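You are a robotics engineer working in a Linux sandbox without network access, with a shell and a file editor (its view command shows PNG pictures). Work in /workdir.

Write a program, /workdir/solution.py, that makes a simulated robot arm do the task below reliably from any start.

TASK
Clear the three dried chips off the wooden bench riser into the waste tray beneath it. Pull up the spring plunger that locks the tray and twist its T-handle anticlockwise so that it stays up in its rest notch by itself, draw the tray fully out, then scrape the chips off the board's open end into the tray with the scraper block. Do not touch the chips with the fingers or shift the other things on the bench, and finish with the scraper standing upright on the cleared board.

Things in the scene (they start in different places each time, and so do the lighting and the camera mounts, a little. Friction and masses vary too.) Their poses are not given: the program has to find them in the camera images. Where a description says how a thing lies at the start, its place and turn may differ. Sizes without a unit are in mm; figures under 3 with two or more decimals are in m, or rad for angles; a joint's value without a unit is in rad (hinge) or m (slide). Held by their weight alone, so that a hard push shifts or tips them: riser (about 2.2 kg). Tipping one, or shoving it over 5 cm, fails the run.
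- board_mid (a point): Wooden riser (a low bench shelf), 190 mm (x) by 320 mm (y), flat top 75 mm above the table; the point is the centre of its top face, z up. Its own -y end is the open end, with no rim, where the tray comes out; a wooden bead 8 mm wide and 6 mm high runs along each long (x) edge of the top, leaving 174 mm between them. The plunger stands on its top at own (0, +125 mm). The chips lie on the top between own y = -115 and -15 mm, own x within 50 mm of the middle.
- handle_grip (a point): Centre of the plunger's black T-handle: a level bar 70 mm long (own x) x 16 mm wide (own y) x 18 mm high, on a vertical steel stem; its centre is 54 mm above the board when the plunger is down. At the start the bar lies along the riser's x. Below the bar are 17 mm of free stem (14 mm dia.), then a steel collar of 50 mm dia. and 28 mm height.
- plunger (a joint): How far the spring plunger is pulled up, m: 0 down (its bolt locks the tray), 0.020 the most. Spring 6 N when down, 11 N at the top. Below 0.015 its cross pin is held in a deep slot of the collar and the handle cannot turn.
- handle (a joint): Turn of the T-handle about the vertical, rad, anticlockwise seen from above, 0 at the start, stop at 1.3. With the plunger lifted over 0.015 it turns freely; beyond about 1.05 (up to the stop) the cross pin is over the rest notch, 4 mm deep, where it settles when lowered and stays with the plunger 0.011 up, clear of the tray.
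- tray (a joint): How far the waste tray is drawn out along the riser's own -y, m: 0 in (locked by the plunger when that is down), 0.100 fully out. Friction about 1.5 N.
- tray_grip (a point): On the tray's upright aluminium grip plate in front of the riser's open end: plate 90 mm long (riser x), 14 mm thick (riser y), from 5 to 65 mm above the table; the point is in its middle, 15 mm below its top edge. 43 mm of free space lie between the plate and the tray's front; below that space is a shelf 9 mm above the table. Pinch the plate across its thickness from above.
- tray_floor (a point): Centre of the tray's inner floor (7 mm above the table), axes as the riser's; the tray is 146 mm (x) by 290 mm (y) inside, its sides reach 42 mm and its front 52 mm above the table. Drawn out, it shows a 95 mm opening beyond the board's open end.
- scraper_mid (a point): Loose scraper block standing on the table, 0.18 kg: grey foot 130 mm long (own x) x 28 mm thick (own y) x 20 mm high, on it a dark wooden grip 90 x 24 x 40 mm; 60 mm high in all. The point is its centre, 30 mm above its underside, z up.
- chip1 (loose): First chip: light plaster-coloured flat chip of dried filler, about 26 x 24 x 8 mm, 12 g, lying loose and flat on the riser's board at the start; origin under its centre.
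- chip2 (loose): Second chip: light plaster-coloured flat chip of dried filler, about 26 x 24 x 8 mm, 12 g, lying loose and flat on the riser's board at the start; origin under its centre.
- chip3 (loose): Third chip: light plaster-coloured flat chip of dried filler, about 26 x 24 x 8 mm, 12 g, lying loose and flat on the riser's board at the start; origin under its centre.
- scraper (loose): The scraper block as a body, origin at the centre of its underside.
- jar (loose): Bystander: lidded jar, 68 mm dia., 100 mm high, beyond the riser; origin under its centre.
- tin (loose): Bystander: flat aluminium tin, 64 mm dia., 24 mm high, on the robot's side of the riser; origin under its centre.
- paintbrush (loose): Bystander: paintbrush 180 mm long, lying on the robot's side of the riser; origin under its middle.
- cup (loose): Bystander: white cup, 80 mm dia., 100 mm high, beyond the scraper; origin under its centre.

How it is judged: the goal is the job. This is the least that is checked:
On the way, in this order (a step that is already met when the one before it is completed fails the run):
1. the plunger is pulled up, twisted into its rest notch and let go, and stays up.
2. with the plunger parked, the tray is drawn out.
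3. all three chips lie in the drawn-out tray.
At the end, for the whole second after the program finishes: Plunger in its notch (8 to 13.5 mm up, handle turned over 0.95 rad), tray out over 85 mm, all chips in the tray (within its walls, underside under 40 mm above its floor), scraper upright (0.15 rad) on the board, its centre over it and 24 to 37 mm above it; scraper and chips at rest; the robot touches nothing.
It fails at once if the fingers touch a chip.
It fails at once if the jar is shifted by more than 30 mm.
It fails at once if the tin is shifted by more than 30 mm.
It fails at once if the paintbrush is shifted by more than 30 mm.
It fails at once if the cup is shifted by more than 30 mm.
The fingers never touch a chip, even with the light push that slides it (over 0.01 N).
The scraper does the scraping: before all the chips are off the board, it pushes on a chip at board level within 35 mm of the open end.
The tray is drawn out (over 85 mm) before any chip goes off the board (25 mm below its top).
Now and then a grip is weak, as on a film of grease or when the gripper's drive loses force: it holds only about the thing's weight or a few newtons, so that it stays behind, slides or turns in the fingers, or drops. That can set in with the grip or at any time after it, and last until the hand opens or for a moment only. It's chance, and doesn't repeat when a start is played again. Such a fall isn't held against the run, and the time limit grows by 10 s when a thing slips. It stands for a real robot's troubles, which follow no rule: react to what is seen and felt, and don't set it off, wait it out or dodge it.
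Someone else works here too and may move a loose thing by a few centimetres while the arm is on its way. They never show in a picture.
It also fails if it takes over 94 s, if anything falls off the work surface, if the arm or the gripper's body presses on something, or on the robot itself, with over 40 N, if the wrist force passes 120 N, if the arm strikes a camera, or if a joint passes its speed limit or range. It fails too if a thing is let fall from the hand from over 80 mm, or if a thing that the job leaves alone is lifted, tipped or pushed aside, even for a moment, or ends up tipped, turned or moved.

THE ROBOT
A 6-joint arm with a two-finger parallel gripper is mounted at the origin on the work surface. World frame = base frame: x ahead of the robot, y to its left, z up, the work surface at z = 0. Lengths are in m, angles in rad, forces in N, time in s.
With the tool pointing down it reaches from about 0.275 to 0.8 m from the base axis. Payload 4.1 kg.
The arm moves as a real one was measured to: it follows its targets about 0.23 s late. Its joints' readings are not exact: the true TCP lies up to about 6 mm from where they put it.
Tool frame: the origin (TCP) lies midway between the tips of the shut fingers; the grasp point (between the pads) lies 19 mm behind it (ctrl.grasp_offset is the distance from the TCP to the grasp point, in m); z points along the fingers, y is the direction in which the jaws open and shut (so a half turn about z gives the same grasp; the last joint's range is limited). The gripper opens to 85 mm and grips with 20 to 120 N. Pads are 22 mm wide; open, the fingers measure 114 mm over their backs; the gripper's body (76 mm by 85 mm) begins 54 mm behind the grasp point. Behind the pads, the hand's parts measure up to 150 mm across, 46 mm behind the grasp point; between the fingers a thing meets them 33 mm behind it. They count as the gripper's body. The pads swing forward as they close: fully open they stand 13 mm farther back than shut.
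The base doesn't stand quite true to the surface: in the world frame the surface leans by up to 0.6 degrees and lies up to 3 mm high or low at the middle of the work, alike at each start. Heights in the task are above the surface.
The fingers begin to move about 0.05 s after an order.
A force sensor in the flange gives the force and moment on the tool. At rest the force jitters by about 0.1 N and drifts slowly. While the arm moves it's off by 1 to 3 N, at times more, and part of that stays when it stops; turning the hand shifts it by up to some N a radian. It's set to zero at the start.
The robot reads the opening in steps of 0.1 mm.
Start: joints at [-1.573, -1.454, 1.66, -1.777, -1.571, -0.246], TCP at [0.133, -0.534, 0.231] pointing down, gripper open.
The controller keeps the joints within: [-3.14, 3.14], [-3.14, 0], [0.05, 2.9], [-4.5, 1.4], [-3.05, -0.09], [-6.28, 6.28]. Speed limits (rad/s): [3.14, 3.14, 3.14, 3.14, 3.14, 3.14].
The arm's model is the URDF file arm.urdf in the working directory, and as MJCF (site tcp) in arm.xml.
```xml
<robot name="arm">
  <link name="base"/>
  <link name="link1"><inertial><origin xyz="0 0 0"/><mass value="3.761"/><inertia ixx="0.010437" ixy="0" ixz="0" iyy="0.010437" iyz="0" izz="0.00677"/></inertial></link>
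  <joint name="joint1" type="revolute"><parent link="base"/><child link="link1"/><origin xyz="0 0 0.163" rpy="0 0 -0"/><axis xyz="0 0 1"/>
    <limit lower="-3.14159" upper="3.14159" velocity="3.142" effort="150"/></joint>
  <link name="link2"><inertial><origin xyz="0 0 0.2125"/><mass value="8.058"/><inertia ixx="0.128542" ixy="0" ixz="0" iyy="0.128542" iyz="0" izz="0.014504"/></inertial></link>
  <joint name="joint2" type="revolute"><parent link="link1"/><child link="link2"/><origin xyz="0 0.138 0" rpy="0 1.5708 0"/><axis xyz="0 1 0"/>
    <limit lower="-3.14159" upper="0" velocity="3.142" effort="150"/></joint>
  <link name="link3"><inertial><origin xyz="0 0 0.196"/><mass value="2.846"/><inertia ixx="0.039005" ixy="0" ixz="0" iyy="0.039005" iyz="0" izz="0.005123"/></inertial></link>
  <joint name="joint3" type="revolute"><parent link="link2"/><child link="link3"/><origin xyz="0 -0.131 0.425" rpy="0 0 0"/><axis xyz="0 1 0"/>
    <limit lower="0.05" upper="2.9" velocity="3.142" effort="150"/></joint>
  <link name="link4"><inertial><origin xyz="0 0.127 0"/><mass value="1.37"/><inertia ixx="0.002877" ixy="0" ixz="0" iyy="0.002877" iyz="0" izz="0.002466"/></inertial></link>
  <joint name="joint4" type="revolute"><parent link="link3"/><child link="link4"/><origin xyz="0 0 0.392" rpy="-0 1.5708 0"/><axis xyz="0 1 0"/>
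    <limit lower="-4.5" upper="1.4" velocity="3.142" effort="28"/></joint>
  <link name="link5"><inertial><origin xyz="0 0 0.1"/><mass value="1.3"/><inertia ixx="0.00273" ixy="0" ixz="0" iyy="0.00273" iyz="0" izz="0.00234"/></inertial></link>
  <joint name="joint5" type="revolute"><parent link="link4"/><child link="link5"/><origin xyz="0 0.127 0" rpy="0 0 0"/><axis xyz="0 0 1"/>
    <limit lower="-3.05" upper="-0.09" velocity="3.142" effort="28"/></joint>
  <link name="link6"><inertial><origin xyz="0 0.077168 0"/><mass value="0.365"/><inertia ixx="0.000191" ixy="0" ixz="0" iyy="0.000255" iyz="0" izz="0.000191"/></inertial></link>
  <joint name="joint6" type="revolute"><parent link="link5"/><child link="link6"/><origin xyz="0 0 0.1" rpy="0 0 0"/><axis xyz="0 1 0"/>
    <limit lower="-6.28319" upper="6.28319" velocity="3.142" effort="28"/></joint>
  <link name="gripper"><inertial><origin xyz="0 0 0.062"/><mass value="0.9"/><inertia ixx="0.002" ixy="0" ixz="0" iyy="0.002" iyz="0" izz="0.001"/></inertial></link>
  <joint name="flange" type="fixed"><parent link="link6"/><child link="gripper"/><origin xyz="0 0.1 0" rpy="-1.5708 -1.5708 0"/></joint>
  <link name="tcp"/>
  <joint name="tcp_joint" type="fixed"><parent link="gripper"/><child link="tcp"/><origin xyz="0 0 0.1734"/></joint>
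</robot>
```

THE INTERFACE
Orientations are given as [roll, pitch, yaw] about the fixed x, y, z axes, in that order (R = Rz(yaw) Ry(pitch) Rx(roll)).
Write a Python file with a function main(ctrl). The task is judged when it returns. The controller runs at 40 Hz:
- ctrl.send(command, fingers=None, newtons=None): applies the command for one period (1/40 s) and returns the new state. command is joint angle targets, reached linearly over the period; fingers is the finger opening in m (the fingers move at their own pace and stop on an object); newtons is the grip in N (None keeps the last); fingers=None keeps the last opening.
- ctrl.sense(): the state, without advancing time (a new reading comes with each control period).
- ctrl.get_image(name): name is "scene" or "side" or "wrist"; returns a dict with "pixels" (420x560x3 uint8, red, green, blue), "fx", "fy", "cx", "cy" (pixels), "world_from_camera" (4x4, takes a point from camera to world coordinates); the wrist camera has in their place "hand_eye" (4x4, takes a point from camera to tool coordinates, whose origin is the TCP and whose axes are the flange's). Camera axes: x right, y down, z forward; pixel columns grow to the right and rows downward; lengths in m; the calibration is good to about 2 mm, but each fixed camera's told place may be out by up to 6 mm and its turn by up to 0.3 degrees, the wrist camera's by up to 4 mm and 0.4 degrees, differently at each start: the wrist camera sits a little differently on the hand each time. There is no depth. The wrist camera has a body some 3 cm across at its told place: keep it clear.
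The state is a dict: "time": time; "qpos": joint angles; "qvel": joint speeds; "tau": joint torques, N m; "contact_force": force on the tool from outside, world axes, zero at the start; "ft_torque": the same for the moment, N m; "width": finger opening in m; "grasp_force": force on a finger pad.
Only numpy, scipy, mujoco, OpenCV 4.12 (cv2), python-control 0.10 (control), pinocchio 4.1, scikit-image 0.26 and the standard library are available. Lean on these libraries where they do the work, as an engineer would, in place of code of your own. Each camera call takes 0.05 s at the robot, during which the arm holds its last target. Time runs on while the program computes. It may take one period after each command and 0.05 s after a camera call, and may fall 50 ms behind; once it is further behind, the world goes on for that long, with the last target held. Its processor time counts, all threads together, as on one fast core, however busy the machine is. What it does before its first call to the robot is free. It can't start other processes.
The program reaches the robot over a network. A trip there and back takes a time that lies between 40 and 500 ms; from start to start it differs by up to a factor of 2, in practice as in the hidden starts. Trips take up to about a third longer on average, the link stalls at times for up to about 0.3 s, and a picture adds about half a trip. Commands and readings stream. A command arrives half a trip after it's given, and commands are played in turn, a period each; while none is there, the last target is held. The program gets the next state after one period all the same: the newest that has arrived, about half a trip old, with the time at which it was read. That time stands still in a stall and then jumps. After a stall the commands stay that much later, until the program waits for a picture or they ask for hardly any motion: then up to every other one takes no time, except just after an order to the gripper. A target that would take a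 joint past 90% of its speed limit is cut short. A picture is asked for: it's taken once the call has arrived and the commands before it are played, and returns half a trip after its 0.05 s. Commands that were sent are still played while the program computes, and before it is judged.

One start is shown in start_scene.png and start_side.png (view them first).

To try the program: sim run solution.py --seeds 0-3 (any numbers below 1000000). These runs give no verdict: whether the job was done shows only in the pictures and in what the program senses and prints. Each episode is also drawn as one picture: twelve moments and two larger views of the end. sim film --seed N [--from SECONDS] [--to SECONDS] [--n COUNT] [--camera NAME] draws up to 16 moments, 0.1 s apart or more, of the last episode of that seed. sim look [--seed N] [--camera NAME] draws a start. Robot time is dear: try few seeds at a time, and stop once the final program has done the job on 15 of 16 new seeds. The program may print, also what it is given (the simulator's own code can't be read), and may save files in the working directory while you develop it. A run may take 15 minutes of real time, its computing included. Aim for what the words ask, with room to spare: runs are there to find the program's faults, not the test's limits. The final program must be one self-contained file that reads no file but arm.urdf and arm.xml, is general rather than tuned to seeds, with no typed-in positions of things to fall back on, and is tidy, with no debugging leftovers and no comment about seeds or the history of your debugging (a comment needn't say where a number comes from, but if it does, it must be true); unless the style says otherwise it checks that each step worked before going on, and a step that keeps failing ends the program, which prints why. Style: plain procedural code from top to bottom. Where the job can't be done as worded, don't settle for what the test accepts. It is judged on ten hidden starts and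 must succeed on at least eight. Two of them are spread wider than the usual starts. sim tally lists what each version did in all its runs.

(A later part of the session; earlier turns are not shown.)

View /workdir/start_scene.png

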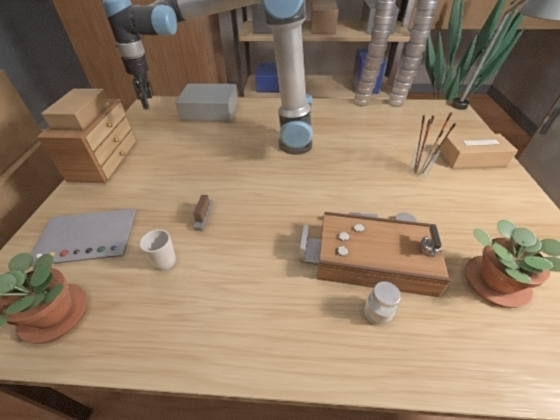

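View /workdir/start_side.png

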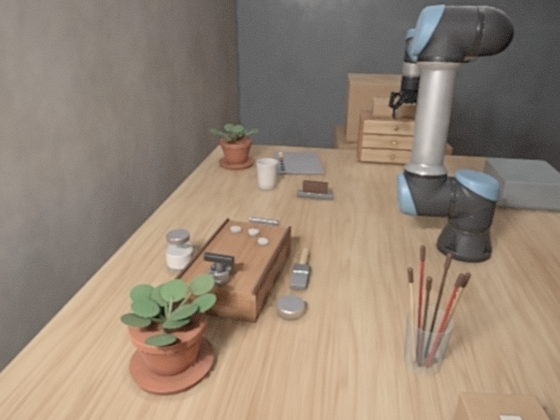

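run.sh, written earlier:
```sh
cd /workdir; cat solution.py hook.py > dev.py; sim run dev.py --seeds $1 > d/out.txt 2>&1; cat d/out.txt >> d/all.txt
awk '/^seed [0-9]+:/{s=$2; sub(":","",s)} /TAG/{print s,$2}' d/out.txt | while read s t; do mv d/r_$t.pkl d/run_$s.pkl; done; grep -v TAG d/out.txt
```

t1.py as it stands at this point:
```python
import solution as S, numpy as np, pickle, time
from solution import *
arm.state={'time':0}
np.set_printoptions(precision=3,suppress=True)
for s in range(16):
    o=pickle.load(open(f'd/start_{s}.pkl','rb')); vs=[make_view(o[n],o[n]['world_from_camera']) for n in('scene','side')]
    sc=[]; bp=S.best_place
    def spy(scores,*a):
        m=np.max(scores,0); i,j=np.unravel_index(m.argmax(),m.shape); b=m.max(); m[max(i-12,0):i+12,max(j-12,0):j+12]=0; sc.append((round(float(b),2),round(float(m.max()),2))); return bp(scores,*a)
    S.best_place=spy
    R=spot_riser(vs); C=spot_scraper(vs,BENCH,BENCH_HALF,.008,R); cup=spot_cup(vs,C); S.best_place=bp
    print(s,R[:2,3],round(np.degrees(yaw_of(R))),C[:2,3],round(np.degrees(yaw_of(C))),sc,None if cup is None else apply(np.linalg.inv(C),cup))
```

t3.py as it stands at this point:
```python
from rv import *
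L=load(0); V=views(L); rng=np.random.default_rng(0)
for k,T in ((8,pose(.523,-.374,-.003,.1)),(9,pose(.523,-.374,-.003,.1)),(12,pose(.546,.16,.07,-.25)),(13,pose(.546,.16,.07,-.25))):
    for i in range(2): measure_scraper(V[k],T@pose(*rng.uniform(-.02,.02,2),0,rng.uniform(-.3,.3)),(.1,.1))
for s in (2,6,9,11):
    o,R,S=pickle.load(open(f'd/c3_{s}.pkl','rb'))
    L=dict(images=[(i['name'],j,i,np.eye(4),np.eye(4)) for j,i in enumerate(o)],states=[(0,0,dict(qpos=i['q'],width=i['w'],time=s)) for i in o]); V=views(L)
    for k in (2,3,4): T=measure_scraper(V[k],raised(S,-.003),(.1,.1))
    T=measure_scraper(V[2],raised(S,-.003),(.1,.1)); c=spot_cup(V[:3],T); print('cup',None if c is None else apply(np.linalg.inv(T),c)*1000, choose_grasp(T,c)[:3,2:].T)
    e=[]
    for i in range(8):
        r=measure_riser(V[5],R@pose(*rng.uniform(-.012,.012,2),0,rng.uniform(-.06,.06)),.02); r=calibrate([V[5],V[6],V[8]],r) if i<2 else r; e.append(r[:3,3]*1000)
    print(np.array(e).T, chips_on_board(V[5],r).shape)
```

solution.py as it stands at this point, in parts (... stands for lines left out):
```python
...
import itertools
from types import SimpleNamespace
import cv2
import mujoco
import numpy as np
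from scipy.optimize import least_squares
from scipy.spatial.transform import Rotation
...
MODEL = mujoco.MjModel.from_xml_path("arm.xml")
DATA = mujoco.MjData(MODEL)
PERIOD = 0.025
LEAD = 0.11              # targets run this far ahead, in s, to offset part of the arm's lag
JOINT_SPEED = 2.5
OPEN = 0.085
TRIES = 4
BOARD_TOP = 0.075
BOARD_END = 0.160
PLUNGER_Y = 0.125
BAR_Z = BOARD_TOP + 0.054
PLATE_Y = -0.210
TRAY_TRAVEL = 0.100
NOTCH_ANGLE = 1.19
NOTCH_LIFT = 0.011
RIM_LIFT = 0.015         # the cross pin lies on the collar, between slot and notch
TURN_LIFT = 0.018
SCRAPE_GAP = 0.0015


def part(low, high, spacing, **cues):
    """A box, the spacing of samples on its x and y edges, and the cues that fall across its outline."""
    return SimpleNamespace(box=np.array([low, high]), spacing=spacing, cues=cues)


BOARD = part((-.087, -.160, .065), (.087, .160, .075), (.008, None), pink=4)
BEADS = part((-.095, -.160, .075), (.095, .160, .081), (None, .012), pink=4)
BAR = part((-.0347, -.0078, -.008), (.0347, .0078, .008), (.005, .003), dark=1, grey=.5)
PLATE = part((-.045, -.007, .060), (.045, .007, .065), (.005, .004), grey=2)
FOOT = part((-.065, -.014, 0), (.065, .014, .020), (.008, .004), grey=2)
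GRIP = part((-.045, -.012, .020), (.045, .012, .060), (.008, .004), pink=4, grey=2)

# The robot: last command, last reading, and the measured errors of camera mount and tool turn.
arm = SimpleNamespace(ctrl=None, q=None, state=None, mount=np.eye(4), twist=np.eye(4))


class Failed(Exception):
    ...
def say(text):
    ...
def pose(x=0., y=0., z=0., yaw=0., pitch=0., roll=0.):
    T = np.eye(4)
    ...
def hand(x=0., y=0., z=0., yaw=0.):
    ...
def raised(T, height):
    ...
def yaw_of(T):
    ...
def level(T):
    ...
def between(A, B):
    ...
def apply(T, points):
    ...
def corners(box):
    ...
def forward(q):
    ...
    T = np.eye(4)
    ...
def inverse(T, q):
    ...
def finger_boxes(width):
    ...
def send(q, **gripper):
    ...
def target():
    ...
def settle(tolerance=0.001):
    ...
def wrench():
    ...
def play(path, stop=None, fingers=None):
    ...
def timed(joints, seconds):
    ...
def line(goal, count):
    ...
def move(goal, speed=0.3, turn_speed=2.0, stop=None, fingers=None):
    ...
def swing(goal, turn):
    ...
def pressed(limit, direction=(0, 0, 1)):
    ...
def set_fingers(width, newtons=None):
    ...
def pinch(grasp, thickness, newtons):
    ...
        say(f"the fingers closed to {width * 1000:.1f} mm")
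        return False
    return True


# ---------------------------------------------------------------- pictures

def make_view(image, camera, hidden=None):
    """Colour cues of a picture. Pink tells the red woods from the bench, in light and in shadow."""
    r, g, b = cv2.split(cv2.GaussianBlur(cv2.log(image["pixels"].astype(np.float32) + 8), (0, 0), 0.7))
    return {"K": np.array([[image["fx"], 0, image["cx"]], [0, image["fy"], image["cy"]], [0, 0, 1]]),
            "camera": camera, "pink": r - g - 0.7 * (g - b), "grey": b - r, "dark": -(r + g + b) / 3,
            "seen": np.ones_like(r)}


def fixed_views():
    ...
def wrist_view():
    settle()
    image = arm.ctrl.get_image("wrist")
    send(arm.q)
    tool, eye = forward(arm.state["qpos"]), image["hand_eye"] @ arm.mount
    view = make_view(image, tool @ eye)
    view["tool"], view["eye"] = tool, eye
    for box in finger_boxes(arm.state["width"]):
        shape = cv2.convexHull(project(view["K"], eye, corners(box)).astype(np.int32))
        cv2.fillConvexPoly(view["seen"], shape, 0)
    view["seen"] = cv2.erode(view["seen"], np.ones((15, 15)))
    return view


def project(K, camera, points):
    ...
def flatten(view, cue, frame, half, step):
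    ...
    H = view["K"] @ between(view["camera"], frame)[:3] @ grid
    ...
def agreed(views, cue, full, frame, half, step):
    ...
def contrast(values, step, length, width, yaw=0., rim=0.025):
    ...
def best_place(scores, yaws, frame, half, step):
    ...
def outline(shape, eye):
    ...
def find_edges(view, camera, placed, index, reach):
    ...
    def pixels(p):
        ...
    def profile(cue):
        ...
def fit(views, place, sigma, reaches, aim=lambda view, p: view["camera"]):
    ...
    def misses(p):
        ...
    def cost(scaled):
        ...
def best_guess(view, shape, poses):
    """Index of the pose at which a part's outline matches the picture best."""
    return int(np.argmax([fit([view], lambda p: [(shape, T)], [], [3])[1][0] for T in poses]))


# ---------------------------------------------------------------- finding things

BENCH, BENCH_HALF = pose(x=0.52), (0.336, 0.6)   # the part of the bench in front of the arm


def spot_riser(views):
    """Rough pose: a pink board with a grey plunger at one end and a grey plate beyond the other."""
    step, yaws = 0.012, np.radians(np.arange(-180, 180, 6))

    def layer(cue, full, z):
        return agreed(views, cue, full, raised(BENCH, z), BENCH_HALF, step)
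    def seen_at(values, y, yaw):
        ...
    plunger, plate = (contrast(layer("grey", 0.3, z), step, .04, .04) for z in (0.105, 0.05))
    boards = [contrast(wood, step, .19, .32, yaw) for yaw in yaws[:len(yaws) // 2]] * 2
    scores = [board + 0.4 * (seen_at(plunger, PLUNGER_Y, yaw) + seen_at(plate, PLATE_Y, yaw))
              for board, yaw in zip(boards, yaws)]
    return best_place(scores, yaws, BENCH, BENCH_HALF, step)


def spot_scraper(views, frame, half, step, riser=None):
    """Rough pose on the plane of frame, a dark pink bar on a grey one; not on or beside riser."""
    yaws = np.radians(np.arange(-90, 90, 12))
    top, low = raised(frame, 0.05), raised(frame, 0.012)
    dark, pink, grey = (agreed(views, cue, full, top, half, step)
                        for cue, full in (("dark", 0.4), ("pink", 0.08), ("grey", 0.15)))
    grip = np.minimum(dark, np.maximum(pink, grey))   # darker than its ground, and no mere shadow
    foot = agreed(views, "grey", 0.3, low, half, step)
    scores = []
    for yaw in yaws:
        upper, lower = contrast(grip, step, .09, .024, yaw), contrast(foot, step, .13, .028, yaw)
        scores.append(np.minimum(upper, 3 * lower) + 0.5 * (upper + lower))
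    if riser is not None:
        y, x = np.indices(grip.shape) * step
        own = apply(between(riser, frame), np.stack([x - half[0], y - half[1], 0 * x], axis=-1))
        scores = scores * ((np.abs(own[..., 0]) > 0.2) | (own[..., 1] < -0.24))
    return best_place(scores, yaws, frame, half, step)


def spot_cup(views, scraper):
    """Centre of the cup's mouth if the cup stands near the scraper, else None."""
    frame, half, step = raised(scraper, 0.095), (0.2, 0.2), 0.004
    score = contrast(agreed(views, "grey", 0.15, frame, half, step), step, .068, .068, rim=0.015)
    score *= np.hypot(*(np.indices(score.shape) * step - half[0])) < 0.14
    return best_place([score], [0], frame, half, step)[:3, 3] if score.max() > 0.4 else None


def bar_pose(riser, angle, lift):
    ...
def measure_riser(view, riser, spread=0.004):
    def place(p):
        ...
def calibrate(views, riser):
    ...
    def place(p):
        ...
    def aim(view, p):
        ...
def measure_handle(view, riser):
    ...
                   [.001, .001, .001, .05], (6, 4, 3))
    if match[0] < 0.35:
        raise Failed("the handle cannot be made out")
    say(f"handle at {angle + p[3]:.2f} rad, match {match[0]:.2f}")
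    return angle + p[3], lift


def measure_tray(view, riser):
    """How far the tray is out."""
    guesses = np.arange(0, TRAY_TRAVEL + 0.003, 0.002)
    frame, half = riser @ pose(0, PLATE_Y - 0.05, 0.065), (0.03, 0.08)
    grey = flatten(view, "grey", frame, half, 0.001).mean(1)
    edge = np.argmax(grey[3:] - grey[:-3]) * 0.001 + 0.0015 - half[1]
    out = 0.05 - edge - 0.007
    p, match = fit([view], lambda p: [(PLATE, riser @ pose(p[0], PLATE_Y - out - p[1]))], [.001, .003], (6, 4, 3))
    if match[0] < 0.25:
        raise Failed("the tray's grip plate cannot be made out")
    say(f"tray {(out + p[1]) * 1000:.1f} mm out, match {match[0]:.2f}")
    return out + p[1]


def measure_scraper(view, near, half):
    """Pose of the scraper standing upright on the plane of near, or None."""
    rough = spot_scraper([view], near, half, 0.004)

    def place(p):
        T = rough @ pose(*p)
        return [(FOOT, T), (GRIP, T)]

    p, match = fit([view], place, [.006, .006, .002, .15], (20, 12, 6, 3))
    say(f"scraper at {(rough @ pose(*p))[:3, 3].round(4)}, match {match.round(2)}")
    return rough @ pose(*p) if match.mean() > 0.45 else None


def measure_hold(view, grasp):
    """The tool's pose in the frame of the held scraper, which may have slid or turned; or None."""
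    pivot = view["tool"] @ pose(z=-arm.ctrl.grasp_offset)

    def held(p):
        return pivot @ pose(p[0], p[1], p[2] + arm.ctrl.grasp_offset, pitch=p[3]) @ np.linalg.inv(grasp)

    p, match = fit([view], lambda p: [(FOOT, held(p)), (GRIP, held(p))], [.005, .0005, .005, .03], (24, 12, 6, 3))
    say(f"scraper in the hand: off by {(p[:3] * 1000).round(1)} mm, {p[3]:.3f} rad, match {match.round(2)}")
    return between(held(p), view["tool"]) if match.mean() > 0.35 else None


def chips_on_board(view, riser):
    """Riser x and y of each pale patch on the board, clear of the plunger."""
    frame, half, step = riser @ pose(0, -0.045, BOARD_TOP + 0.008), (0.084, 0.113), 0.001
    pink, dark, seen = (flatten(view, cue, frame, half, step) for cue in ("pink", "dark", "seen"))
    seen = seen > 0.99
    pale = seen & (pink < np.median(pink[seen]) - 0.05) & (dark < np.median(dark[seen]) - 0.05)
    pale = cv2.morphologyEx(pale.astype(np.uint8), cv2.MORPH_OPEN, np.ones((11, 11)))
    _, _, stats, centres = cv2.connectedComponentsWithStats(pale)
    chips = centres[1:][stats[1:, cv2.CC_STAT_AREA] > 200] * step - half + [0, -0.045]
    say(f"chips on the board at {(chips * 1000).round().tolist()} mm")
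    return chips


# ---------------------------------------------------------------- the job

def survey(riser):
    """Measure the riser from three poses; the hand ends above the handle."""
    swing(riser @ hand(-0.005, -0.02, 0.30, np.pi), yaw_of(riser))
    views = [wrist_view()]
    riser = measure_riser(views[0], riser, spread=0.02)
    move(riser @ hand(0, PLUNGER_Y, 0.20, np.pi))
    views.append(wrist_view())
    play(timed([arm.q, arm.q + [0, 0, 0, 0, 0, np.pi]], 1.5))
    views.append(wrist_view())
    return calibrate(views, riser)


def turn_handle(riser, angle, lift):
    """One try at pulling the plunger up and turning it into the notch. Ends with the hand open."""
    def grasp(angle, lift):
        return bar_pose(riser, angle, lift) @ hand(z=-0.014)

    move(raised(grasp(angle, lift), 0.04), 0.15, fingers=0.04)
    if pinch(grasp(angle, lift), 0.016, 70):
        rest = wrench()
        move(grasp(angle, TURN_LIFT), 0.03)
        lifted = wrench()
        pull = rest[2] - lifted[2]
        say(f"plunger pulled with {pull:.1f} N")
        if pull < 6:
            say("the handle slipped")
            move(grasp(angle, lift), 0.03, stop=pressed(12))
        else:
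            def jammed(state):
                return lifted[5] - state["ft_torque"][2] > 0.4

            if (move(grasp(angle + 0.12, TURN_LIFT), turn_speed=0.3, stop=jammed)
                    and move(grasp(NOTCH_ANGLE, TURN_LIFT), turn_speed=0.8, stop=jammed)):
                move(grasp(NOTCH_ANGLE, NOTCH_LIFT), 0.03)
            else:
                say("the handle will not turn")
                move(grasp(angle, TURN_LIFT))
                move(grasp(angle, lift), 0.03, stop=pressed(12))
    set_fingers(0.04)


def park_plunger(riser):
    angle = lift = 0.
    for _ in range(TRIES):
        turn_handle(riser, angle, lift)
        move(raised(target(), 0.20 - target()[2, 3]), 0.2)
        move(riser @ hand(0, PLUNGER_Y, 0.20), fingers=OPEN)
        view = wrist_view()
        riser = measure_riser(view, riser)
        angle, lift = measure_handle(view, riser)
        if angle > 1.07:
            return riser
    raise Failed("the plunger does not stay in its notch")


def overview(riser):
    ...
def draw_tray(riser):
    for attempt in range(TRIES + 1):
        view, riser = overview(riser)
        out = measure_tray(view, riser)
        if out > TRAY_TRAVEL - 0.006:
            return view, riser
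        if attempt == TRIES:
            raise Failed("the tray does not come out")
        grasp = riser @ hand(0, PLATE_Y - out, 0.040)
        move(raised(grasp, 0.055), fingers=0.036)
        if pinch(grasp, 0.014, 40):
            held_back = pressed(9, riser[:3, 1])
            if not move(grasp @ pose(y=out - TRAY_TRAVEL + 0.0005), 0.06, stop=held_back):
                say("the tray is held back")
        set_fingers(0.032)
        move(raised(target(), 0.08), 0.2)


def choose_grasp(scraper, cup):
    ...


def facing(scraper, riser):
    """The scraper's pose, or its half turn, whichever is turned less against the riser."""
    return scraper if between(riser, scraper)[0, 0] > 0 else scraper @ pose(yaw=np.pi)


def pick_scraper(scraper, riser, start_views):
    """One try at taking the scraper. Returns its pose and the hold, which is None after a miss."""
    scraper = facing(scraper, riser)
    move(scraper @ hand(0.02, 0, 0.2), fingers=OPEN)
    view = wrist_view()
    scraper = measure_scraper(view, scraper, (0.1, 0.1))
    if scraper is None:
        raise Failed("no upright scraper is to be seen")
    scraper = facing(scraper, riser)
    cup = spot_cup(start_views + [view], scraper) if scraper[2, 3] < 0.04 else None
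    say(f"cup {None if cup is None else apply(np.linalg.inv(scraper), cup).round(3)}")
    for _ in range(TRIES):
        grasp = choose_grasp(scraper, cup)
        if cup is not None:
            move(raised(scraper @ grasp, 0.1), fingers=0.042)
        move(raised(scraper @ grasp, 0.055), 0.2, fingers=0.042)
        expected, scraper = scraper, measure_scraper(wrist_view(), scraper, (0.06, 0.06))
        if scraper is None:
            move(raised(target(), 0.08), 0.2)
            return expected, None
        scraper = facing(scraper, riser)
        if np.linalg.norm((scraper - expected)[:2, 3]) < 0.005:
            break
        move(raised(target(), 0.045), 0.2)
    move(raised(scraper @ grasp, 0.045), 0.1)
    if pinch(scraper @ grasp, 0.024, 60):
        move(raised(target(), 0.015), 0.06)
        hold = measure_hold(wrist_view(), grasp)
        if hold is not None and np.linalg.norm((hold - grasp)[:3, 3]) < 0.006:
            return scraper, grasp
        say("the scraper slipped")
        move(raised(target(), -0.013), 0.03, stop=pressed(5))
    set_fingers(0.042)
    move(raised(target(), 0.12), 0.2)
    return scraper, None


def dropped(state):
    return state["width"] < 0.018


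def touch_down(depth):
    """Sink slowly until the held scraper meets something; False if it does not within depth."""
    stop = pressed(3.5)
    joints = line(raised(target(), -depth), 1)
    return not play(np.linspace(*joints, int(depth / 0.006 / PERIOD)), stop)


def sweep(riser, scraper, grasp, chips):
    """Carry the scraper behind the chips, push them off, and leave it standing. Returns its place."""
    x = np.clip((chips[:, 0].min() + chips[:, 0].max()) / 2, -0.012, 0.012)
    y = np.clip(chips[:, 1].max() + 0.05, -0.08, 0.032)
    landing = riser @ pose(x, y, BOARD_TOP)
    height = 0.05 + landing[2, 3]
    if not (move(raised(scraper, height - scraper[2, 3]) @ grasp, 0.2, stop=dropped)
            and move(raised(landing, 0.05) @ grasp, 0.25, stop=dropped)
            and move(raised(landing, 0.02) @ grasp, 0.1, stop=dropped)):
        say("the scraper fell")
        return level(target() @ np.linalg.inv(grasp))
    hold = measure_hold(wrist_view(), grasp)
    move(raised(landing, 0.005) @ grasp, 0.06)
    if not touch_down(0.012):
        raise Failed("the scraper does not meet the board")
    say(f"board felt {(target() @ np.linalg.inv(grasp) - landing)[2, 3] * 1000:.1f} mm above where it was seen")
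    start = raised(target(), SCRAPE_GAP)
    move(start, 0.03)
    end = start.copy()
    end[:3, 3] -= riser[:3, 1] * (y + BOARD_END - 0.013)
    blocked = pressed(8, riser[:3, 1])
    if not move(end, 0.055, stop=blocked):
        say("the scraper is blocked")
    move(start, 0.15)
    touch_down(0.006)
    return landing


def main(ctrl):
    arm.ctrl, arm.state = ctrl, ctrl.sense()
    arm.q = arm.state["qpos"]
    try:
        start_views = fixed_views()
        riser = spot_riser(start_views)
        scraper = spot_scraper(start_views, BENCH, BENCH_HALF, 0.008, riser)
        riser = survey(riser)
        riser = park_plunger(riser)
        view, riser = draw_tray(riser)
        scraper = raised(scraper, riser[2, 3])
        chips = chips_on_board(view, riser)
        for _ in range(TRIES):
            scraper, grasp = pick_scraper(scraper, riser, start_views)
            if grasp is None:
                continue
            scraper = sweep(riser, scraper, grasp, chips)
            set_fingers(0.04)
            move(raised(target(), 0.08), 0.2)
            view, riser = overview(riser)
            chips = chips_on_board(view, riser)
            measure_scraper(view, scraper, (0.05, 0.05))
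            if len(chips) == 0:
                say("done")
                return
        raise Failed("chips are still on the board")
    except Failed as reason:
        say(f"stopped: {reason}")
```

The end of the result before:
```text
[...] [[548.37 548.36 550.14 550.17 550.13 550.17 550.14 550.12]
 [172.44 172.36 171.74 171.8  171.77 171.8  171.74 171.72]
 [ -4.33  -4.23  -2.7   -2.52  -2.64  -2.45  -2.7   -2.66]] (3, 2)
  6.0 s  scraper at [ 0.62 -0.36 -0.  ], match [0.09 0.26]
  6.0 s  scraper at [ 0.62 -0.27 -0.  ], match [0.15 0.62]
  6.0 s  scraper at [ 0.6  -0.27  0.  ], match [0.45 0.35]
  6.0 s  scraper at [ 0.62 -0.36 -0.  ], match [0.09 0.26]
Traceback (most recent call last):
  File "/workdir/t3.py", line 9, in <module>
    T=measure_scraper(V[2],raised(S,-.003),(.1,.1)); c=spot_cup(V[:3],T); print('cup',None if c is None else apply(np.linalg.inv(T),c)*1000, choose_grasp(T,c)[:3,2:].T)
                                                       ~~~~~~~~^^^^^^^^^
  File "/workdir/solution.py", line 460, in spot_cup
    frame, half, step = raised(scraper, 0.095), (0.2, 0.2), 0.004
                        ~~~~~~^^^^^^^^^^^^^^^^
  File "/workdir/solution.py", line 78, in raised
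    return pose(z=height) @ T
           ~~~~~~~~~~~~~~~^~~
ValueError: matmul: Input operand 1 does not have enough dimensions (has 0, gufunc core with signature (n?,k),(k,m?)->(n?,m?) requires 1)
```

```bash
cd /workdir; python - <<'E'
s=open('solution.py').read()
def rep(a,b):
    global s
    assert s.count(a)==1,a
    s=s.replace(a,b)
rep("(.008, .004), pink=4, grey=2)","(.008, .004), pink=4, dark=.3)")
a=s.index('def spot_scraper'); b=s.index('def spot_cup')
s=s[:a]+'''def scraper_scores(views, cues, frame, half, step):
    """For each of SCRAPER_YAWS, a map of how like the scraper it looks: a bar that cues mark, on a grey foot."""
    top, low = raised(frame, 0.055), raised(frame, 0.015)
    grip = np.mean([agreed(views, cue, full, top, half, step) for cue, full in cues.items()], axis=0)
    foot = agreed(views, "grey", 0.3, low, half, step)
    scores = []
    for yaw in SCRAPER_YAWS:
        upper, lower = contrast(grip, step, .09, .024, yaw), contrast(foot, step, .13, .028, yaw)
        scores.append(np.minimum(upper, 3 * lower) + 0.5 * upper + 0.2 * lower)
    return np.array(scores)


def spot_scraper(views, riser):
    """Rough pose of the scraper on the bench, away from the riser."""
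    step = 0.008
    scores = scraper_scores(views, {"dark": 0.6, "pink": 0.08}, BENCH, BENCH_HALF, step)
    y, x = np.indices(scores.shape[1:]) * step
    own = apply(between(riser, BENCH), np.stack([x - BENCH_HALF[0], y - BENCH_HALF[1], 0 * x], axis=-1))
    scores *= (np.abs(own[..., 0]) > 0.2) | (own[..., 1] < -0.24)
    return best_place(scores, SCRAPER_YAWS, BENCH, BENCH_HALF, step)


'''+s[b:]
rep("# the part of the bench in front of the arm\n","# the part of the bench in front of the arm\nSCRAPER_YAWS = np.radians(np.arange(-90, 90, 10))\n")
a=s.index('def measure_scraper'); b=s.index('def measure_hold')
s=s[:a]+'''def measure_scraper(view, near, half):
    """Pose of the scraper standing upright within half of near and on the same plane, or None."""
    step, half = 0.004, (half, half)
    # The grip is pinker than the bench and greyer than the board.
    cues = {"pink": 0.1} if near[2, 3] < BOARD_TOP / 2 else {"grey": 0.15}
    scores = scraper_scores([view], cues, near, half, step)
    best, best_match = None, 0.4
    for guess in (near, best_place(scores, SCRAPER_YAWS, near, half, step)):
        p, match = fit([view], lambda p: [(FOOT, guess @ pose(*p)), (GRIP, guess @ pose(*p))],
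                       [.008, .006, .002, .15], (20, 12, 6, 3))
        if match.mean() > best_match and match.min() > 0.25:
            best, best_match = guess @ pose(*p), match.mean()
    if best is not None:
        say(f"scraper at {(best[:3, 3] * 1000).round(1)} mm, match {best_match:.2f}")
    return best


'''+s[b:]
rep("spot_scraper(start_views, BENCH, BENCH_HALF, 0.008, riser)","spot_scraper(start_views, riser)")
open('solution.py','w').write(s)
E
sed -i 's/spot_scraper(vs,BENCH,BENCH_HALF,.008,R)/spot_scraper(vs,R)/' t1.py; sed -i 's/,(.1,.1))/,.1)/g; s/for i in range(2): meas/for i in range(4): meas/' t3.py; python t1.py; python t3.py
```

```text
0 [0.532 0.144] -12 [ 0.528 -0.36 ] 10 [(0.76, 0.4), (0.76, 0.25)] None
1 [0.508 0.276] 12 [ 0.464 -0.296] 0 [(0.88, 0.36), (0.98, 0.33)] None
2 [0.556 0.18 ] -12 [ 0.496 -0.4  ] -40 [(0.84, 0.34), (0.9, 0.24), (0.48, 0.32)] [ 0.1   -0.028  0.095]
3 [0.616 0.156] 0 [ 0.528 -0.376] -10 [(0.81, 0.38), (0.88, 0.25), (0.42, 0.37)] [ 0.044 -0.116  0.095]
4 [0.52  0.192] -12 [ 0.416 -0.368] -30 [(0.76, 0.43), (0.82, 0.23)] None
5 [0.628 0.168] -6 [ 0.384 -0.4  ] -10 [(0.85, 0.41), (0.92, 0.34)] None
6 [0.52  0.228] -6 [ 0.608 -0.272] 10 [(0.74, 0.33), (0.91, 0.29), (0.56, 0.21)] [ 0.008 -0.084  0.095]
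7 [0.496 0.132] -6 [ 0.48 -0.24] 30 [(0.75, 0.43), (0.73, 0.22)] None
8 [0.448 0.3  ] 6 [ 0.512 -0.304] -10 [(0.76, 0.39), (0.92, 0.24)] None
9 [0.532 0.108] 6 [ 0.576 -0.416] 40 [(0.6, 0.37), (0.42, 0.22), (0.59, 0.16)] [ 0.136 -0.008  0.095]
10 [0.508 0.12 ] -12 [ 0.504 -0.4  ] 30 [(0.83, 0.39), (0.75, 0.28), (0.47, 0.44)] [ 0.136 -0.02   0.095]
11 [0.484 0.036] -12 [ 0.424 -0.328] 0 [(0.68, 0.37), (0.79, 0.22)] None
12 [0.58  0.168] -6 [ 0.392 -0.304] 0 [(0.75, 0.35), (0.64, 0.23)] None
13 [0.604 0.216] -6 [ 0.456 -0.344] -50 [(0.76, 0.36), (0.78, 0.26)] None
14 [0.652 0.06 ] 12 [ 0.424 -0.272] 20 [(0.77, 0.43), (0.8, 0.26)] None
15 [0.544 0.18 ] -12 [ 0.464 -0.256] 10 [(0.82, 0.4), (1.0, 0.34)] None
 57.5 s  scraper at [ 522.4 -374.3   -1.9] mm, match 0.75
 57.5 s  scraper at [ 522.4 -374.2   -1.7] mm, match 0.79
 57.5 s  scraper at [ 522.3 -374.1   -1.7] mm, match 0.76
 57.5 s  scraper at [ 522.4 -374.2   -1.8] mm, match 0.75
 57.5 s  scraper at [ 523.4 -374.    -2.5] mm, match 0.92
 57.5 s  scraper at [ 523.4 -374.    -2.5] mm, match 1.00
 57.5 s  scraper at [ 523.4 -374.    -2.5] mm, match 0.98
 57.5 s  scraper at [ 523.4 -374.    -2.5] mm, match 0.98
 57.5 s  scraper at [547.1 160.6  69.2] mm, match 0.64
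 57.5 s  scraper at [568.4 155.5  68.3] mm, match 0.54
 57.5 s  scraper at [547.  160.6  69.3] mm, match 0.66
 57.5 s  scraper at [547.1 160.7  69.1] mm, match 0.69
 57.5 s  scraper at [545.4 159.8  71.3] mm, match 0.69
 57.5 s  scraper at [545.4 159.7  71.1] mm, match 0.75
 57.5 s  scraper at [526.2 164.7  70.6] mm, match 0.55
  2.0 s  scraper at [ 485.9 -411.9   -1.7] mm, match 0.78
  2.0 s  scraper at [ 503.5 -421.4   -0.8] mm, match 0.85
  2.0 s  scraper at [ 505.1 -420.5   -1.9] mm, match 0.64
  2.0 s  scraper at [ 485.9 -411.9   -1.7] mm, match 0.78
cup [136.  28.  95.] [[ 0.    0.   -1.  ]
 [ 0.    0.    0.03]]
  2.0 s  camera offset [ 1.1 -1.4 -0.7] mm, tool turn -0.005 rad, match [0.79 0.96 0.73]
  2.0 s  camera offset [ 1.3 -1.4 -0.8] mm, tool turn -0.004 rad, match [0.69 0.94 0.69]
  2.0 s  chips on the board at [[-48.0, -52.0], [49.0, -50.0], [0.0, -49.0]] mm
[[548.39 548.38 550.17 550.16 550.18 550.14 550.17 550.12]
 [172.31 172.36 171.79 171.8  171.8  171.69 171.8  171.65]
 [ -4.28  -4.21  -2.53  -2.52  -2.49  -2.74  -2.44  -2.79]] (3, 2)
  6.0 s  scraper at [ 601.6 -273.9    1.6] mm, match 0.75
  6.0 s  scraper at [ 601.  -274.5    0.4] mm, match 0.94
  6.0 s  scraper at [ 602.  -274.9    0.8] mm, match 0.51
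  6.0 s  scraper at [ 601.6 -273.9    1.6] mm, match 0.75
cup [  8. -80.  95.] [[ 0.64  0.   -0.76]
 [-0.02  0.    0.03]]
  6.0 s  camera offset [0.5 1.3 0.2] mm, tool turn -0.002 rad, match [0.81 0.89 0.67]
  6.0 s  camera offset [0.5 1.2 0.2] mm, tool turn -0.002 rad, match [0.81 0.89 0.62]
  6.0 s  chips on the board at [[-44.0, -93.0], [40.0, -87.0], [-6.0, -25.0]] mm
[[522.2  522.49 521.57 521.55 521.56 521.57 521.55 521.55]
 [221.7  221.7  220.68 220.67 220.68 220.69 220.68 220.67]
 [ -1.02  -0.83   0.32   0.28   0.31   0.32   0.33   0.32]] (3, 2)
  9.0 s  scraper at [ 560.6 -436.2    0.6] mm, match 0.90
  9.0 s  scraper at [ 540.9 -447.1    0.7] mm, match 0.91
  9.0 s  scraper at [ 540.5 -448.    -0.4] mm, match 0.43
  9.0 s  scraper at [ 560.6 -436.2    0.6] mm, match 0.90
cup None [[ 0.    0.   -1.  ]
 [ 0.    0.    0.03]]
  9.0 s  camera offset [0.4 1.4 0.2] mm, tool turn -0.007 rad, match [0.77 0.91 0.7 ]
  9.0 s  camera offset [0.3 1.4 0.2] mm, tool turn -0.007 rad, match [0.77 0.91 0.68]
  9.0 s  chips on the board at [[-50.0, -69.0], [44.0, -47.0], [-4.0, -37.0]] mm
[[522.47 522.44 519.58 519.56 519.57 519.54 519.67 519.55]
 [ 95.82  95.82  96.46  96.46  96.46  96.46  96.36  96.46]
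 [ -1.47  -1.49  -0.33  -0.32  -0.31  -0.31  -0.59  -0.31]] (3, 2)
 11.0 s  scraper at [ 407.  -340.4   -1.5] mm, match 0.91
 11.0 s  scraper at [ 406.  -339.8   -3.5] mm, match 0.86
 11.0 s  scraper at [ 407.3 -339.6   -1.7] mm, match 0.62
 11.0 s  scraper at [ 407.  -340.4   -1.5] mm, match 0.91
cup None [[ 0.    0.   -1.  ]
 [ 0.    0.    0.03]]
 11.0 s  camera offset [ 1.1 -2.1 -0.9] mm, tool turn -0.006 rad, match [0.79 0.97 0.65]
 11.0 s  camera offset [ 1.1 -2.1 -0.9] mm, tool turn -0.006 rad, match [0.78 0.97 0.68]
 11.0 s  chips on the board at [[2.0, -82.0], [48.0, -63.0], [-39.0, -55.0]] mm
[[471.22 471.24 473.67 473.65 473.65 473.65 473.63 473.66]
 [ 35.59  35.61  36.7   36.7   36.7   36.7   36.73  36.72]
 [ -3.72  -3.72  -2.31  -2.26  -2.26  -2.26  -2.19  -2.27]] (3, 2)
```

```bash
cd /workdir; python - <<'E'
s=open('solution.py').read()
def rep(a,b):
    global s
    assert s.count(a)==1,a
    s=s.replace(a,b)
def cut(a,b,new):
    global s
    i=s.index(a); j=s.index(b) if b else len(s); s=s[:i]+new+s[j:]
rep("TURN_LIFT = 0.018\n","TURN_LIFT = 0.019        # as commanded: the arm gives by about 1 mm under the spring\n")
rep("def make_view(image, camera, hidden=None):","def make_view(image, camera):")
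rep('''    for box in finger_boxes(arm.state["width"]):
        shape = cv2.convexHull(project(view["K"], eye, corners(box)).astype(np.int32))
        cv2.fillConvexPoly(view["seen"], shape, 0)
    view["seen"] = cv2.erode(view["seen"], np.ones((15, 15)))
    return view
''','''    return without(view, tool, finger_boxes(arm.state["width"]))


def without(view, frame, boxes):
    """The view with some boxes, and a margin around them, marked as unseen."""
    seen = view["seen"].copy()
    for box in boxes:
        hull = cv2.convexHull(project(view["K"], view["camera"], apply(frame, corners(box))).astype(np.int32))
        cv2.fillConvexPoly(seen, hull, 0)
        cv2.polylines(seen, [hull], True, 0, thickness=14)
    return dict(view, seen=seen)
''')
rep('''    for guess in (near, best_place(scores, SCRAPER_YAWS, near, half, step)):
''','''    rough = best_place(scores, SCRAPER_YAWS, near, half, step)
    # The grip's end is easily taken for the foot's, 20 mm farther on.
    for guess in (near, rough, rough @ pose(x=0.02), rough @ pose(x=-0.02)):
''')
rep('''    guesses = np.arange(0, TRAY_TRAVEL + 0.003, 0.002)
''','')
rep('''def measure_tray(''','''def bar_depth(view, grasp_bar):
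    """Where the held bar lies along the tool's axis, relative to its pose grasp_bar in the tool frame."""
    return fit([view], lambda p: [(BAR, view["tool"] @ pose(0, p[0], p[1]) @ grasp_bar)], [.001, .005], (16, 8, 4, 3))[0][1]


def measure_tray(''')
cut("def measure_hold","def chips_on_board",'''def held_firmly(view, grasp):
    """Whether the scraper still sits in the fingers as it was taken."""
    def place(p):
        T = view["tool"] @ pose(p[0], p[1], p[2], pitch=p[3]) @ np.linalg.inv(grasp)
        return [(FOOT, T), (GRIP, T)]

    p, match = fit([view], place, [.005, .0005, .005, .03], (24, 12, 6, 3))
    say(f"scraper in the hand: off by {(p[:3] * 1000).round(1)} mm, {p[3]:.3f} rad, match {match.round(2)}")
    return match.mean() > 0.4 and np.linalg.norm(p[:3]) < 0.006 and abs(p[3]) < 0.08


''')
cut("def survey","def park_plunger",'''def survey(riser):
    """Measure the riser from three poses; the hand ends above the handle."""
    swing(riser @ hand(-0.005, -0.10, 0.30, np.pi), yaw_of(riser))
    views = [wrist_view()]
    riser = measure_riser(views[0], riser, spread=0.02)
    move(riser @ hand(0, PLUNGER_Y, 0.20, np.pi))
    views.append(wrist_view())
    play(timed([arm.q, arm.q + [0, 0, 0, 0, 0, np.pi]], 1.5))
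    views.append(wrist_view())
    return calibrate(views, riser)


def turn_handle(riser, angle, lift):
    """One try at pulling the plunger up and turning it into the notch."""
    grip = hand(z=-0.014)

    def grasp(angle, lift):
        return bar_pose(riser, angle, lift) @ grip

    move(raised(grasp(angle, lift), 0.04), 0.15, fingers=0.04)
    free = wrench()
    if not pinch(grasp(angle, lift), 0.016, 60):
        return
    seat = bar_depth(wrist_view(), np.linalg.inv(grip))
    move(grasp(angle, TURN_LIFT), 0.03)
    slid = bar_depth(wrist_view(), np.linalg.inv(grip)) - seat
    lifted = wrench()
    say(f"plunger pulled with {free[2] - lifted[2]:.1f} N, slid {slid * 1000:.1f} mm")
    if free[2] - lifted[2] < 6 or slid > 0.002:
        say("the handle slipped in the fingers")
        if free[2] - lifted[2] > 6:
            move(raised(target(), min(0, lift + slid + 0.002 - TURN_LIFT)), 0.03, stop=pressed(14))
        return

    def jammed(state):
        return lifted[5] - state["ft_torque"][2] > 0.4

    if not (move(grasp(angle + 0.12, TURN_LIFT), turn_speed=0.3, stop=jammed)
            and move(grasp(NOTCH_ANGLE, TURN_LIFT), turn_speed=0.8, stop=jammed)):
        say("the handle will not turn")
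    elif free[2] - wrench()[2] > 6:
        move(grasp(NOTCH_ANGLE, NOTCH_LIFT + 0.001), 0.03)


''')
rep('''        turn_handle(riser, angle, lift)
''','''        turn_handle(riser, angle, lift)
        set_fingers(0.04)
''')
rep("grasp @ pose(y=out - TRAY_TRAVEL + 0.0005)","grasp @ pose(y=max(out, 0) - TRAY_TRAVEL + 0.0005)")
cut("def pick_scraper",None,'''def pick_scraper(scraper, riser, start_views):
    """One try at taking the scraper. Returns its pose and the grasp, which is None after a miss."""
    scraper = facing(scraper, riser)
    move(scraper @ hand(0.02, 0, 0.2), fingers=OPEN)
    view = wrist_view()
    scraper = measure_scraper(view, scraper, 0.09)
    if scraper is None:
        raise Failed("no upright scraper is to be seen")
    scraper = facing(scraper, riser)
    cup = spot_cup(start_views + [view], scraper) if scraper[2, 3] < BOARD_TOP / 2 else None
    for _ in range(TRIES):
        grasp = choose_grasp(scraper, cup)
        if cup is not None:
            move(raised(scraper @ grasp, 0.1), fingers=0.042)
        move(raised(scraper @ grasp, 0.055), 0.2, fingers=0.042)
        expected, scraper = scraper, measure_scraper(wrist_view(), scraper, 0.06)
        if scraper is None:
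            move(raised(target(), 0.08), 0.2)
            return expected, None
        scraper = facing(scraper, riser)
        if np.linalg.norm((scraper - expected)[:2, 3]) < 0.005:
            break
        say("the scraper has moved")
        if cup is not None:
            move(raised(target(), 0.045), 0.2)
    move(raised(scraper @ grasp, 0.045), 0.1)
    if pinch(scraper @ grasp, 0.024, 45):
        move(raised(target(), 0.015), 0.06)
        if held_firmly(wrist_view(), grasp):
            return scraper, grasp
        say("the scraper slipped in the fingers")
        touch_down(0.015, 0.015)
    let_go()
    return scraper, None


def let_go():
    set_fingers(0.04)
    move(raised(target(), 0.10), 0.2)


def dropped(state):
    return state["width"] < 0.018


def touch_down(depth, speed=0.006):
    """Sink slowly until the held scraper meets something; False if it does not within depth."""
    stop = pressed(3.5)
    joints = line(raised(target(), -depth), 1)
    return not play(np.linspace(*joints, int(depth / speed / PERIOD)), stop)


def behind(chips):
    """Riser x and y at which the scraper comes down behind the chips, clear of beads and handle."""
    return (np.clip((chips[:, 0].min() + chips[:, 0].max()) / 2, -0.014, 0.014),
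            np.clip(chips[:, 1].max() + 0.048, -0.08, 0.038))


def sweep(riser, scraper, grasp, chips):
    """Carry the scraper behind the chips, push them off and stand it down. Returns about where it is."""
    def over(x, y, height):
        return riser @ pose(x, y, BOARD_TOP + height) @ grasp

    def held():
        return target() @ np.linalg.inv(grasp)

    x, y = behind(chips)
    if not (move(raised(target(), over(x, y, 0.045)[2, 3] - target()[2, 3]), 0.2, stop=dropped)
            and move(over(x, y, 0.045), 0.25, stop=dropped)):
        say("the scraper fell")
        x, y, _ = between(riser, held())[:3, 3]
        on_board = abs(x) < 0.095 and abs(y) < BOARD_END
        return pose(*held()[:2, 3], riser[2, 3] + BOARD_TOP * on_board, yaw_of(held()))
    view = wrist_view()
    firm = held_firmly(view, grasp)
    if firm:
        x, y = behind(np.vstack([chips, chips_on_board(view, riser, held())]))
        firm = move(over(x, y, 0.005), 0.06, stop=pressed(5)) and touch_down(0.010)
    else:
        touch_down(0.046, 0.02)
    height = between(riser, held())[2, 3] - BOARD_TOP
    say(f"board felt {height * 1000:.1f} mm above where it was seen")
    if firm and height < 0.0045:
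        move(over(x, y, height + SCRAPE_GAP), 0.03)
        # The scraper's face passes the open end, its weight stays over the board.
        if not move(over(x, 0.013 - BOARD_END, height + SCRAPE_GAP), 0.055, stop=pressed(8, riser[:3, 1])):
            say("the scraper is blocked")
        y = min(y, 0.02)
        move(over(x, y, height + SCRAPE_GAP), 0.15)
        touch_down(0.005)
    else:
        say("the scraper has slipped or does not sit on the board: taking it anew")
    return riser @ pose(x, y, BOARD_TOP)


def clear_board(riser, scraper, chips, start_views):
    for _ in range(TRIES + 1):
        scraper, grasp = pick_scraper(scraper, riser, start_views)
        if grasp is None:
            continue
        scraper = sweep(riser, scraper, grasp, chips)
        let_go()
        if scraper[2, 3] < BOARD_TOP / 2:
            continue
        move(riser @ hand(0.005, -0.04, 0.26), fingers=OPEN)
        view = wrist_view()
        riser = measure_riser(view, riser)
        scraper = measure_scraper(view, scraper, 0.05)
        if scraper is None:
            raise Failed("the scraper does not stand on the board")
        chips = chips_on_board(view, riser, scraper)
        if len(chips) == 0:
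            return riser
    raise Failed("chips are still on the board")


def main(ctrl):
    arm.ctrl, arm.state = ctrl, ctrl.sense()
    arm.q = arm.state["qpos"]
    try:
        start_views = fixed_views()
        riser = spot_riser(start_views)
        scraper = spot_scraper(start_views, riser)
        riser = survey(riser)
        riser = park_plunger(riser)
        view, riser = draw_tray(riser)
        chips = chips_on_board(view, riser)
        if len(chips) == 0:
            raise Failed("no chips are to be seen on the board")
        riser = clear_board(riser, raised(scraper, riser[2, 3]), chips, start_views)
        move(riser @ hand(0.02, -0.27, 0.18))
        wrist_view()
        say("done")
    except Failed as reason:
        say(f"stopped: {reason}")
''')
rep('''def chips_on_board(view, riser):
    """Riser x and y of each pale patch on the board, clear of the plunger."""
''','''def chips_on_board(view, riser, scraper=None):
    """Riser x and y of each pale patch on the board, short of the plunger."""
    if scraper is not None:
        view = without(view, scraper, [FOOT.box, GRIP.box])
''')
open('solution.py','w').write(s)
E
bash run.sh 1,2,6,9,11
```

```text
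seed 1: ran (61.05 s, 0.72 s of it while the program computed)
  peaks (forces smoothed over 0.04 s; joint_speed as a share of its limit): {'wrist_N': 18.85, 'joint_speed': 0.77}
  printed:
      7.7 s  camera offset [ 2.8 -0.  -0.6] mm, tool turn -0.005 rad, match [0.85 0.8  0.68]
     14.3 s  plunger pulled with 12.1 N, slid -12.0 mm
     21.8 s  handle at 1.25 rad, match 0.42
     23.7 s  tray 0.1 mm out, match 0.81
     32.5 s  tray 98.7 mm out, match 0.50
     32.5 s  chips on the board at [[-43.0, -102.0], [43.0, -73.0], [-0.0, -42.0]] mm
     35.0 s  scraper at [ 462.8 -303.5   -0.7] mm, match 0.81
     36.8 s  scraper at [ 4.632e+02 -3.040e+02  1.000e-01] mm, match 0.77
     40.4 s  scraper in the hand: off by [-0.2 -0.5 -2.3] mm, -0.036 rad, match [0.85 0.9 ]
     44.9 s  scraper in the hand: off by [-0.3 -0.5 -1.8] mm, -0.035 rad, match [0.85 0.8 ]
     44.9 s  chips on the board at [[-43.0, -105.0], [0.0, -44.0]] mm
     48.2 s  board felt -0.6 mm above where it was seen
     57.6 s  scraper at [504.3 281.7  72.8] mm, match 0.91
     57.6 s  chips on the board at [] mm
     59.6 s  done
seed 2: ran (66.1 s, 0.79 s of it while the program computed)
  peaks (forces smoothed over 0.04 s; joint_speed as a share of its limit): {'wrist_N': 19.85, 'joint_speed': 0.77}; upsets: ['scraper was moved 19 mm at 36.3 s']
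  printed:
      7.6 s  camera offset [ 0.3 -2.1 -0.8] mm, tool turn -0.008 rad, match [0.78 0.88 0.74]
     14.3 s  plunger pulled with 11.4 N, slid -2.6 mm
     22.0 s  handle at 1.19 rad, match 0.68
     24.0 s  tray -1.4 mm out, match 0.55
     33.1 s  tray 98.3 mm out, match 0.50
     33.1 s  chips on the board at [[-48.0, -52.0], [50.0, -49.0], [1.0, -49.0]] mm
     35.8 s  scraper at [ 490.2 -415.2   -5.9] mm, match 0.69
     38.4 s  scraper at [ 506.  -424.3   -1.6] mm, match 0.98
     38.4 s  the scraper has moved
     41.7 s  scraper at [ 5.054e+02 -4.235e+02 -4.000e-01] mm, match 0.64
     45.4 s  scraper in the hand: off by [-0.4 -0.3 -0.9] mm, 0.004 rad, match [0.46 0.9 ]
     50.0 s  scraper in the hand: off by [-0.4 -0.2  0.1] mm, -0.033 rad, match [0.69 0.6 ]
     50.0 s  chips on the board at [[-48.0, -54.0], [-0.0, -51.0]] mm
     53.2 s  board felt 0.3 mm above where it was seen
     62.6 s  scraper at [548.7 173.3  71.2] mm, match 0.76
     62.6 s  chips on the board at [] mm
     64.7 s  done
seed 6: ran (74.52 s, 0.66 s of it while the program computed)
  peaks (forces smoothed over 0.04 s; joint_speed as a share of its limit): {'wrist_N': 14.18, 'joint_speed': 0.77}
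  printed:
      7.8 s  camera offset [0.  0.6 2.9] mm, tool turn -0.004 rad, match [0.86 0.75 0.72]
     14.5 s  plunger pulled with 12.1 N, slid 10.4 mm
     14.5 s  the handle slipped in the fingers
     18.0 s  handle at 0.01 rad, match 0.50
     24.6 s  plunger pulled with 12.2 N, slid -0.2 mm
     32.2 s  handle at 1.20 rad, match 0.79
     34.2 s  tray -1.4 mm out, match 0.50
     43.2 s  tray 99.0 mm out, match 0.50
     43.2 s  chips on the board at [[-44.0, -92.0], [40.0, -87.0], [-6.0, -25.0]] mm
     45.7 s  scraper at [ 6.019e+02 -2.744e+02  1.000e-01] mm, match 0.91
     48.5 s  scraper at [ 604.9 -273.7   -1.8] mm, match 0.81
     52.3 s  scraper in the hand: off by [-0.7  0.2 -1.2] mm, 0.007 rad, match [0.6  0.75]
     56.7 s  scraper in the hand: off by [-0.3  0.2 -2.4] mm, 0.006 rad, match [0.6  0.75]
     56.7 s  chips on the board at [[41.0, -88.0]] mm
     60.3 s  board felt -1.7 mm above where it was seen
     71.0 s  scraper at [519.1 243.6  71.2] mm, match 0.67
     71.0 s  chips on the board at [] mm
     73.1 s  done
seed 9: ran (58.93 s, 0.82 s of it while the program computed)
  peaks (forces smoothed over 0.04 s; joint_speed as a share of its limit): {'wrist_N': 17.05, 'joint_speed': 0.77}; upsets: ['scraper was moved 22 mm at 33.5 s']
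  printed:
      7.2 s  camera offset [-1.2  1.3  0.1] mm, tool turn -0.009 rad, match [0.67 0.79 0.67]
     13.5 s  plunger pulled with 11.8 N, slid -10.2 mm
     20.6 s  handle at 1.19 rad, match 0.55
     22.4 s  tray -1.4 mm out, match 0.48
     30.8 s  tray 96.5 mm out, match 0.50
     30.8 s  chips on the board at [[-49.0, -69.0], [44.0, -47.0], [-4.0, -37.0]] mm
     33.0 s  scraper at [ 559.2 -436.6    2.1] mm, match 0.84
     34.6 s  scraper at [ 541.2 -447.7    2.3] mm, match 0.83
     34.6 s  the scraper has moved
     35.7 s  scraper at [ 541.4 -447.6    1.6] mm, match 0.88
     39.1 s  scraper in the hand: off by [-0.4 -0.5 -1.1] mm, -0.028 rad, match [0.62 0.7 ]
     43.3 s  scraper in the hand: off by [-0.7 -0.4  0.1] mm, -0.018 rad, match [0.92 0.8 ]
     43.3 s  chips on the board at [[-48.0, -71.0]] mm
     46.6 s  board felt -1.8 mm above where it was seen
     55.7 s  scraper at [514.6 109.6  75. ] mm, match 0.85
     55.7 s  chips on the board at [] mm
     57.6 s  done
seed 11: ran (57.17 s, 0.62 s of it while the program computed)
  peaks (forces smoothed over 0.04 s; joint_speed as a share of its limit): {'wrist_N': 21.84, 'joint_speed': 0.77}
  printed:
      7.3 s  camera offset [-0.2 -1.8 -0.9] mm, tool turn -0.007 rad, match [0.82 0.96 0.7 ]
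     12.4 s  plunger pulled with 11.7 N, slid -2.6 mm
     19.8 s  handle at 1.19 rad, match 0.68
     21.7 s  tray -1.5 mm out, match 0.60
     30.4 s  tray 98.0 mm out, match 0.50
     30.4 s  chips on the board at [[2.0, -81.0], [48.0, -63.0], [-40.0, -54.0]] mm
     32.3 s  scraper at [ 409.4 -340.7   -1.7] mm, match 0.72
     34.1 s  scraper at [ 410.9 -341.4   -2.2] mm, match 0.68
     37.7 s  scraper in the hand: off by [-0.3 -0.  -0.1] mm, -0.025 rad, match [0.69 0.5 ]
     41.5 s  scraper in the hand: off by [-0.1 -0.2 -1.2] mm, -0.031 rad, match [0.69 0.6 ]
     41.5 s  chips on the board at [[2.0, -84.0], [-38.0, -58.0]] mm
     44.7 s  board felt -0.7 mm above where it was seen
     53.8 s  scraper at [472.7  30.3  71.4] mm, match 0.65
     53.8 s  chips on the board at [] mm
     55.8 s  done
seed 1 drawn, picture: /workdir/pics/film_31_1.png
seed 2 drawn, picture: /workdir/pics/film_31_2.png
seed 6 drawn, picture: /workdir/pics/film_31_6.png
seed 9 drawn, picture: /workdir/pics/film_31_9.png
seed 11 drawn, picture: /workdir/pics/film_31_11.png
5 run
```

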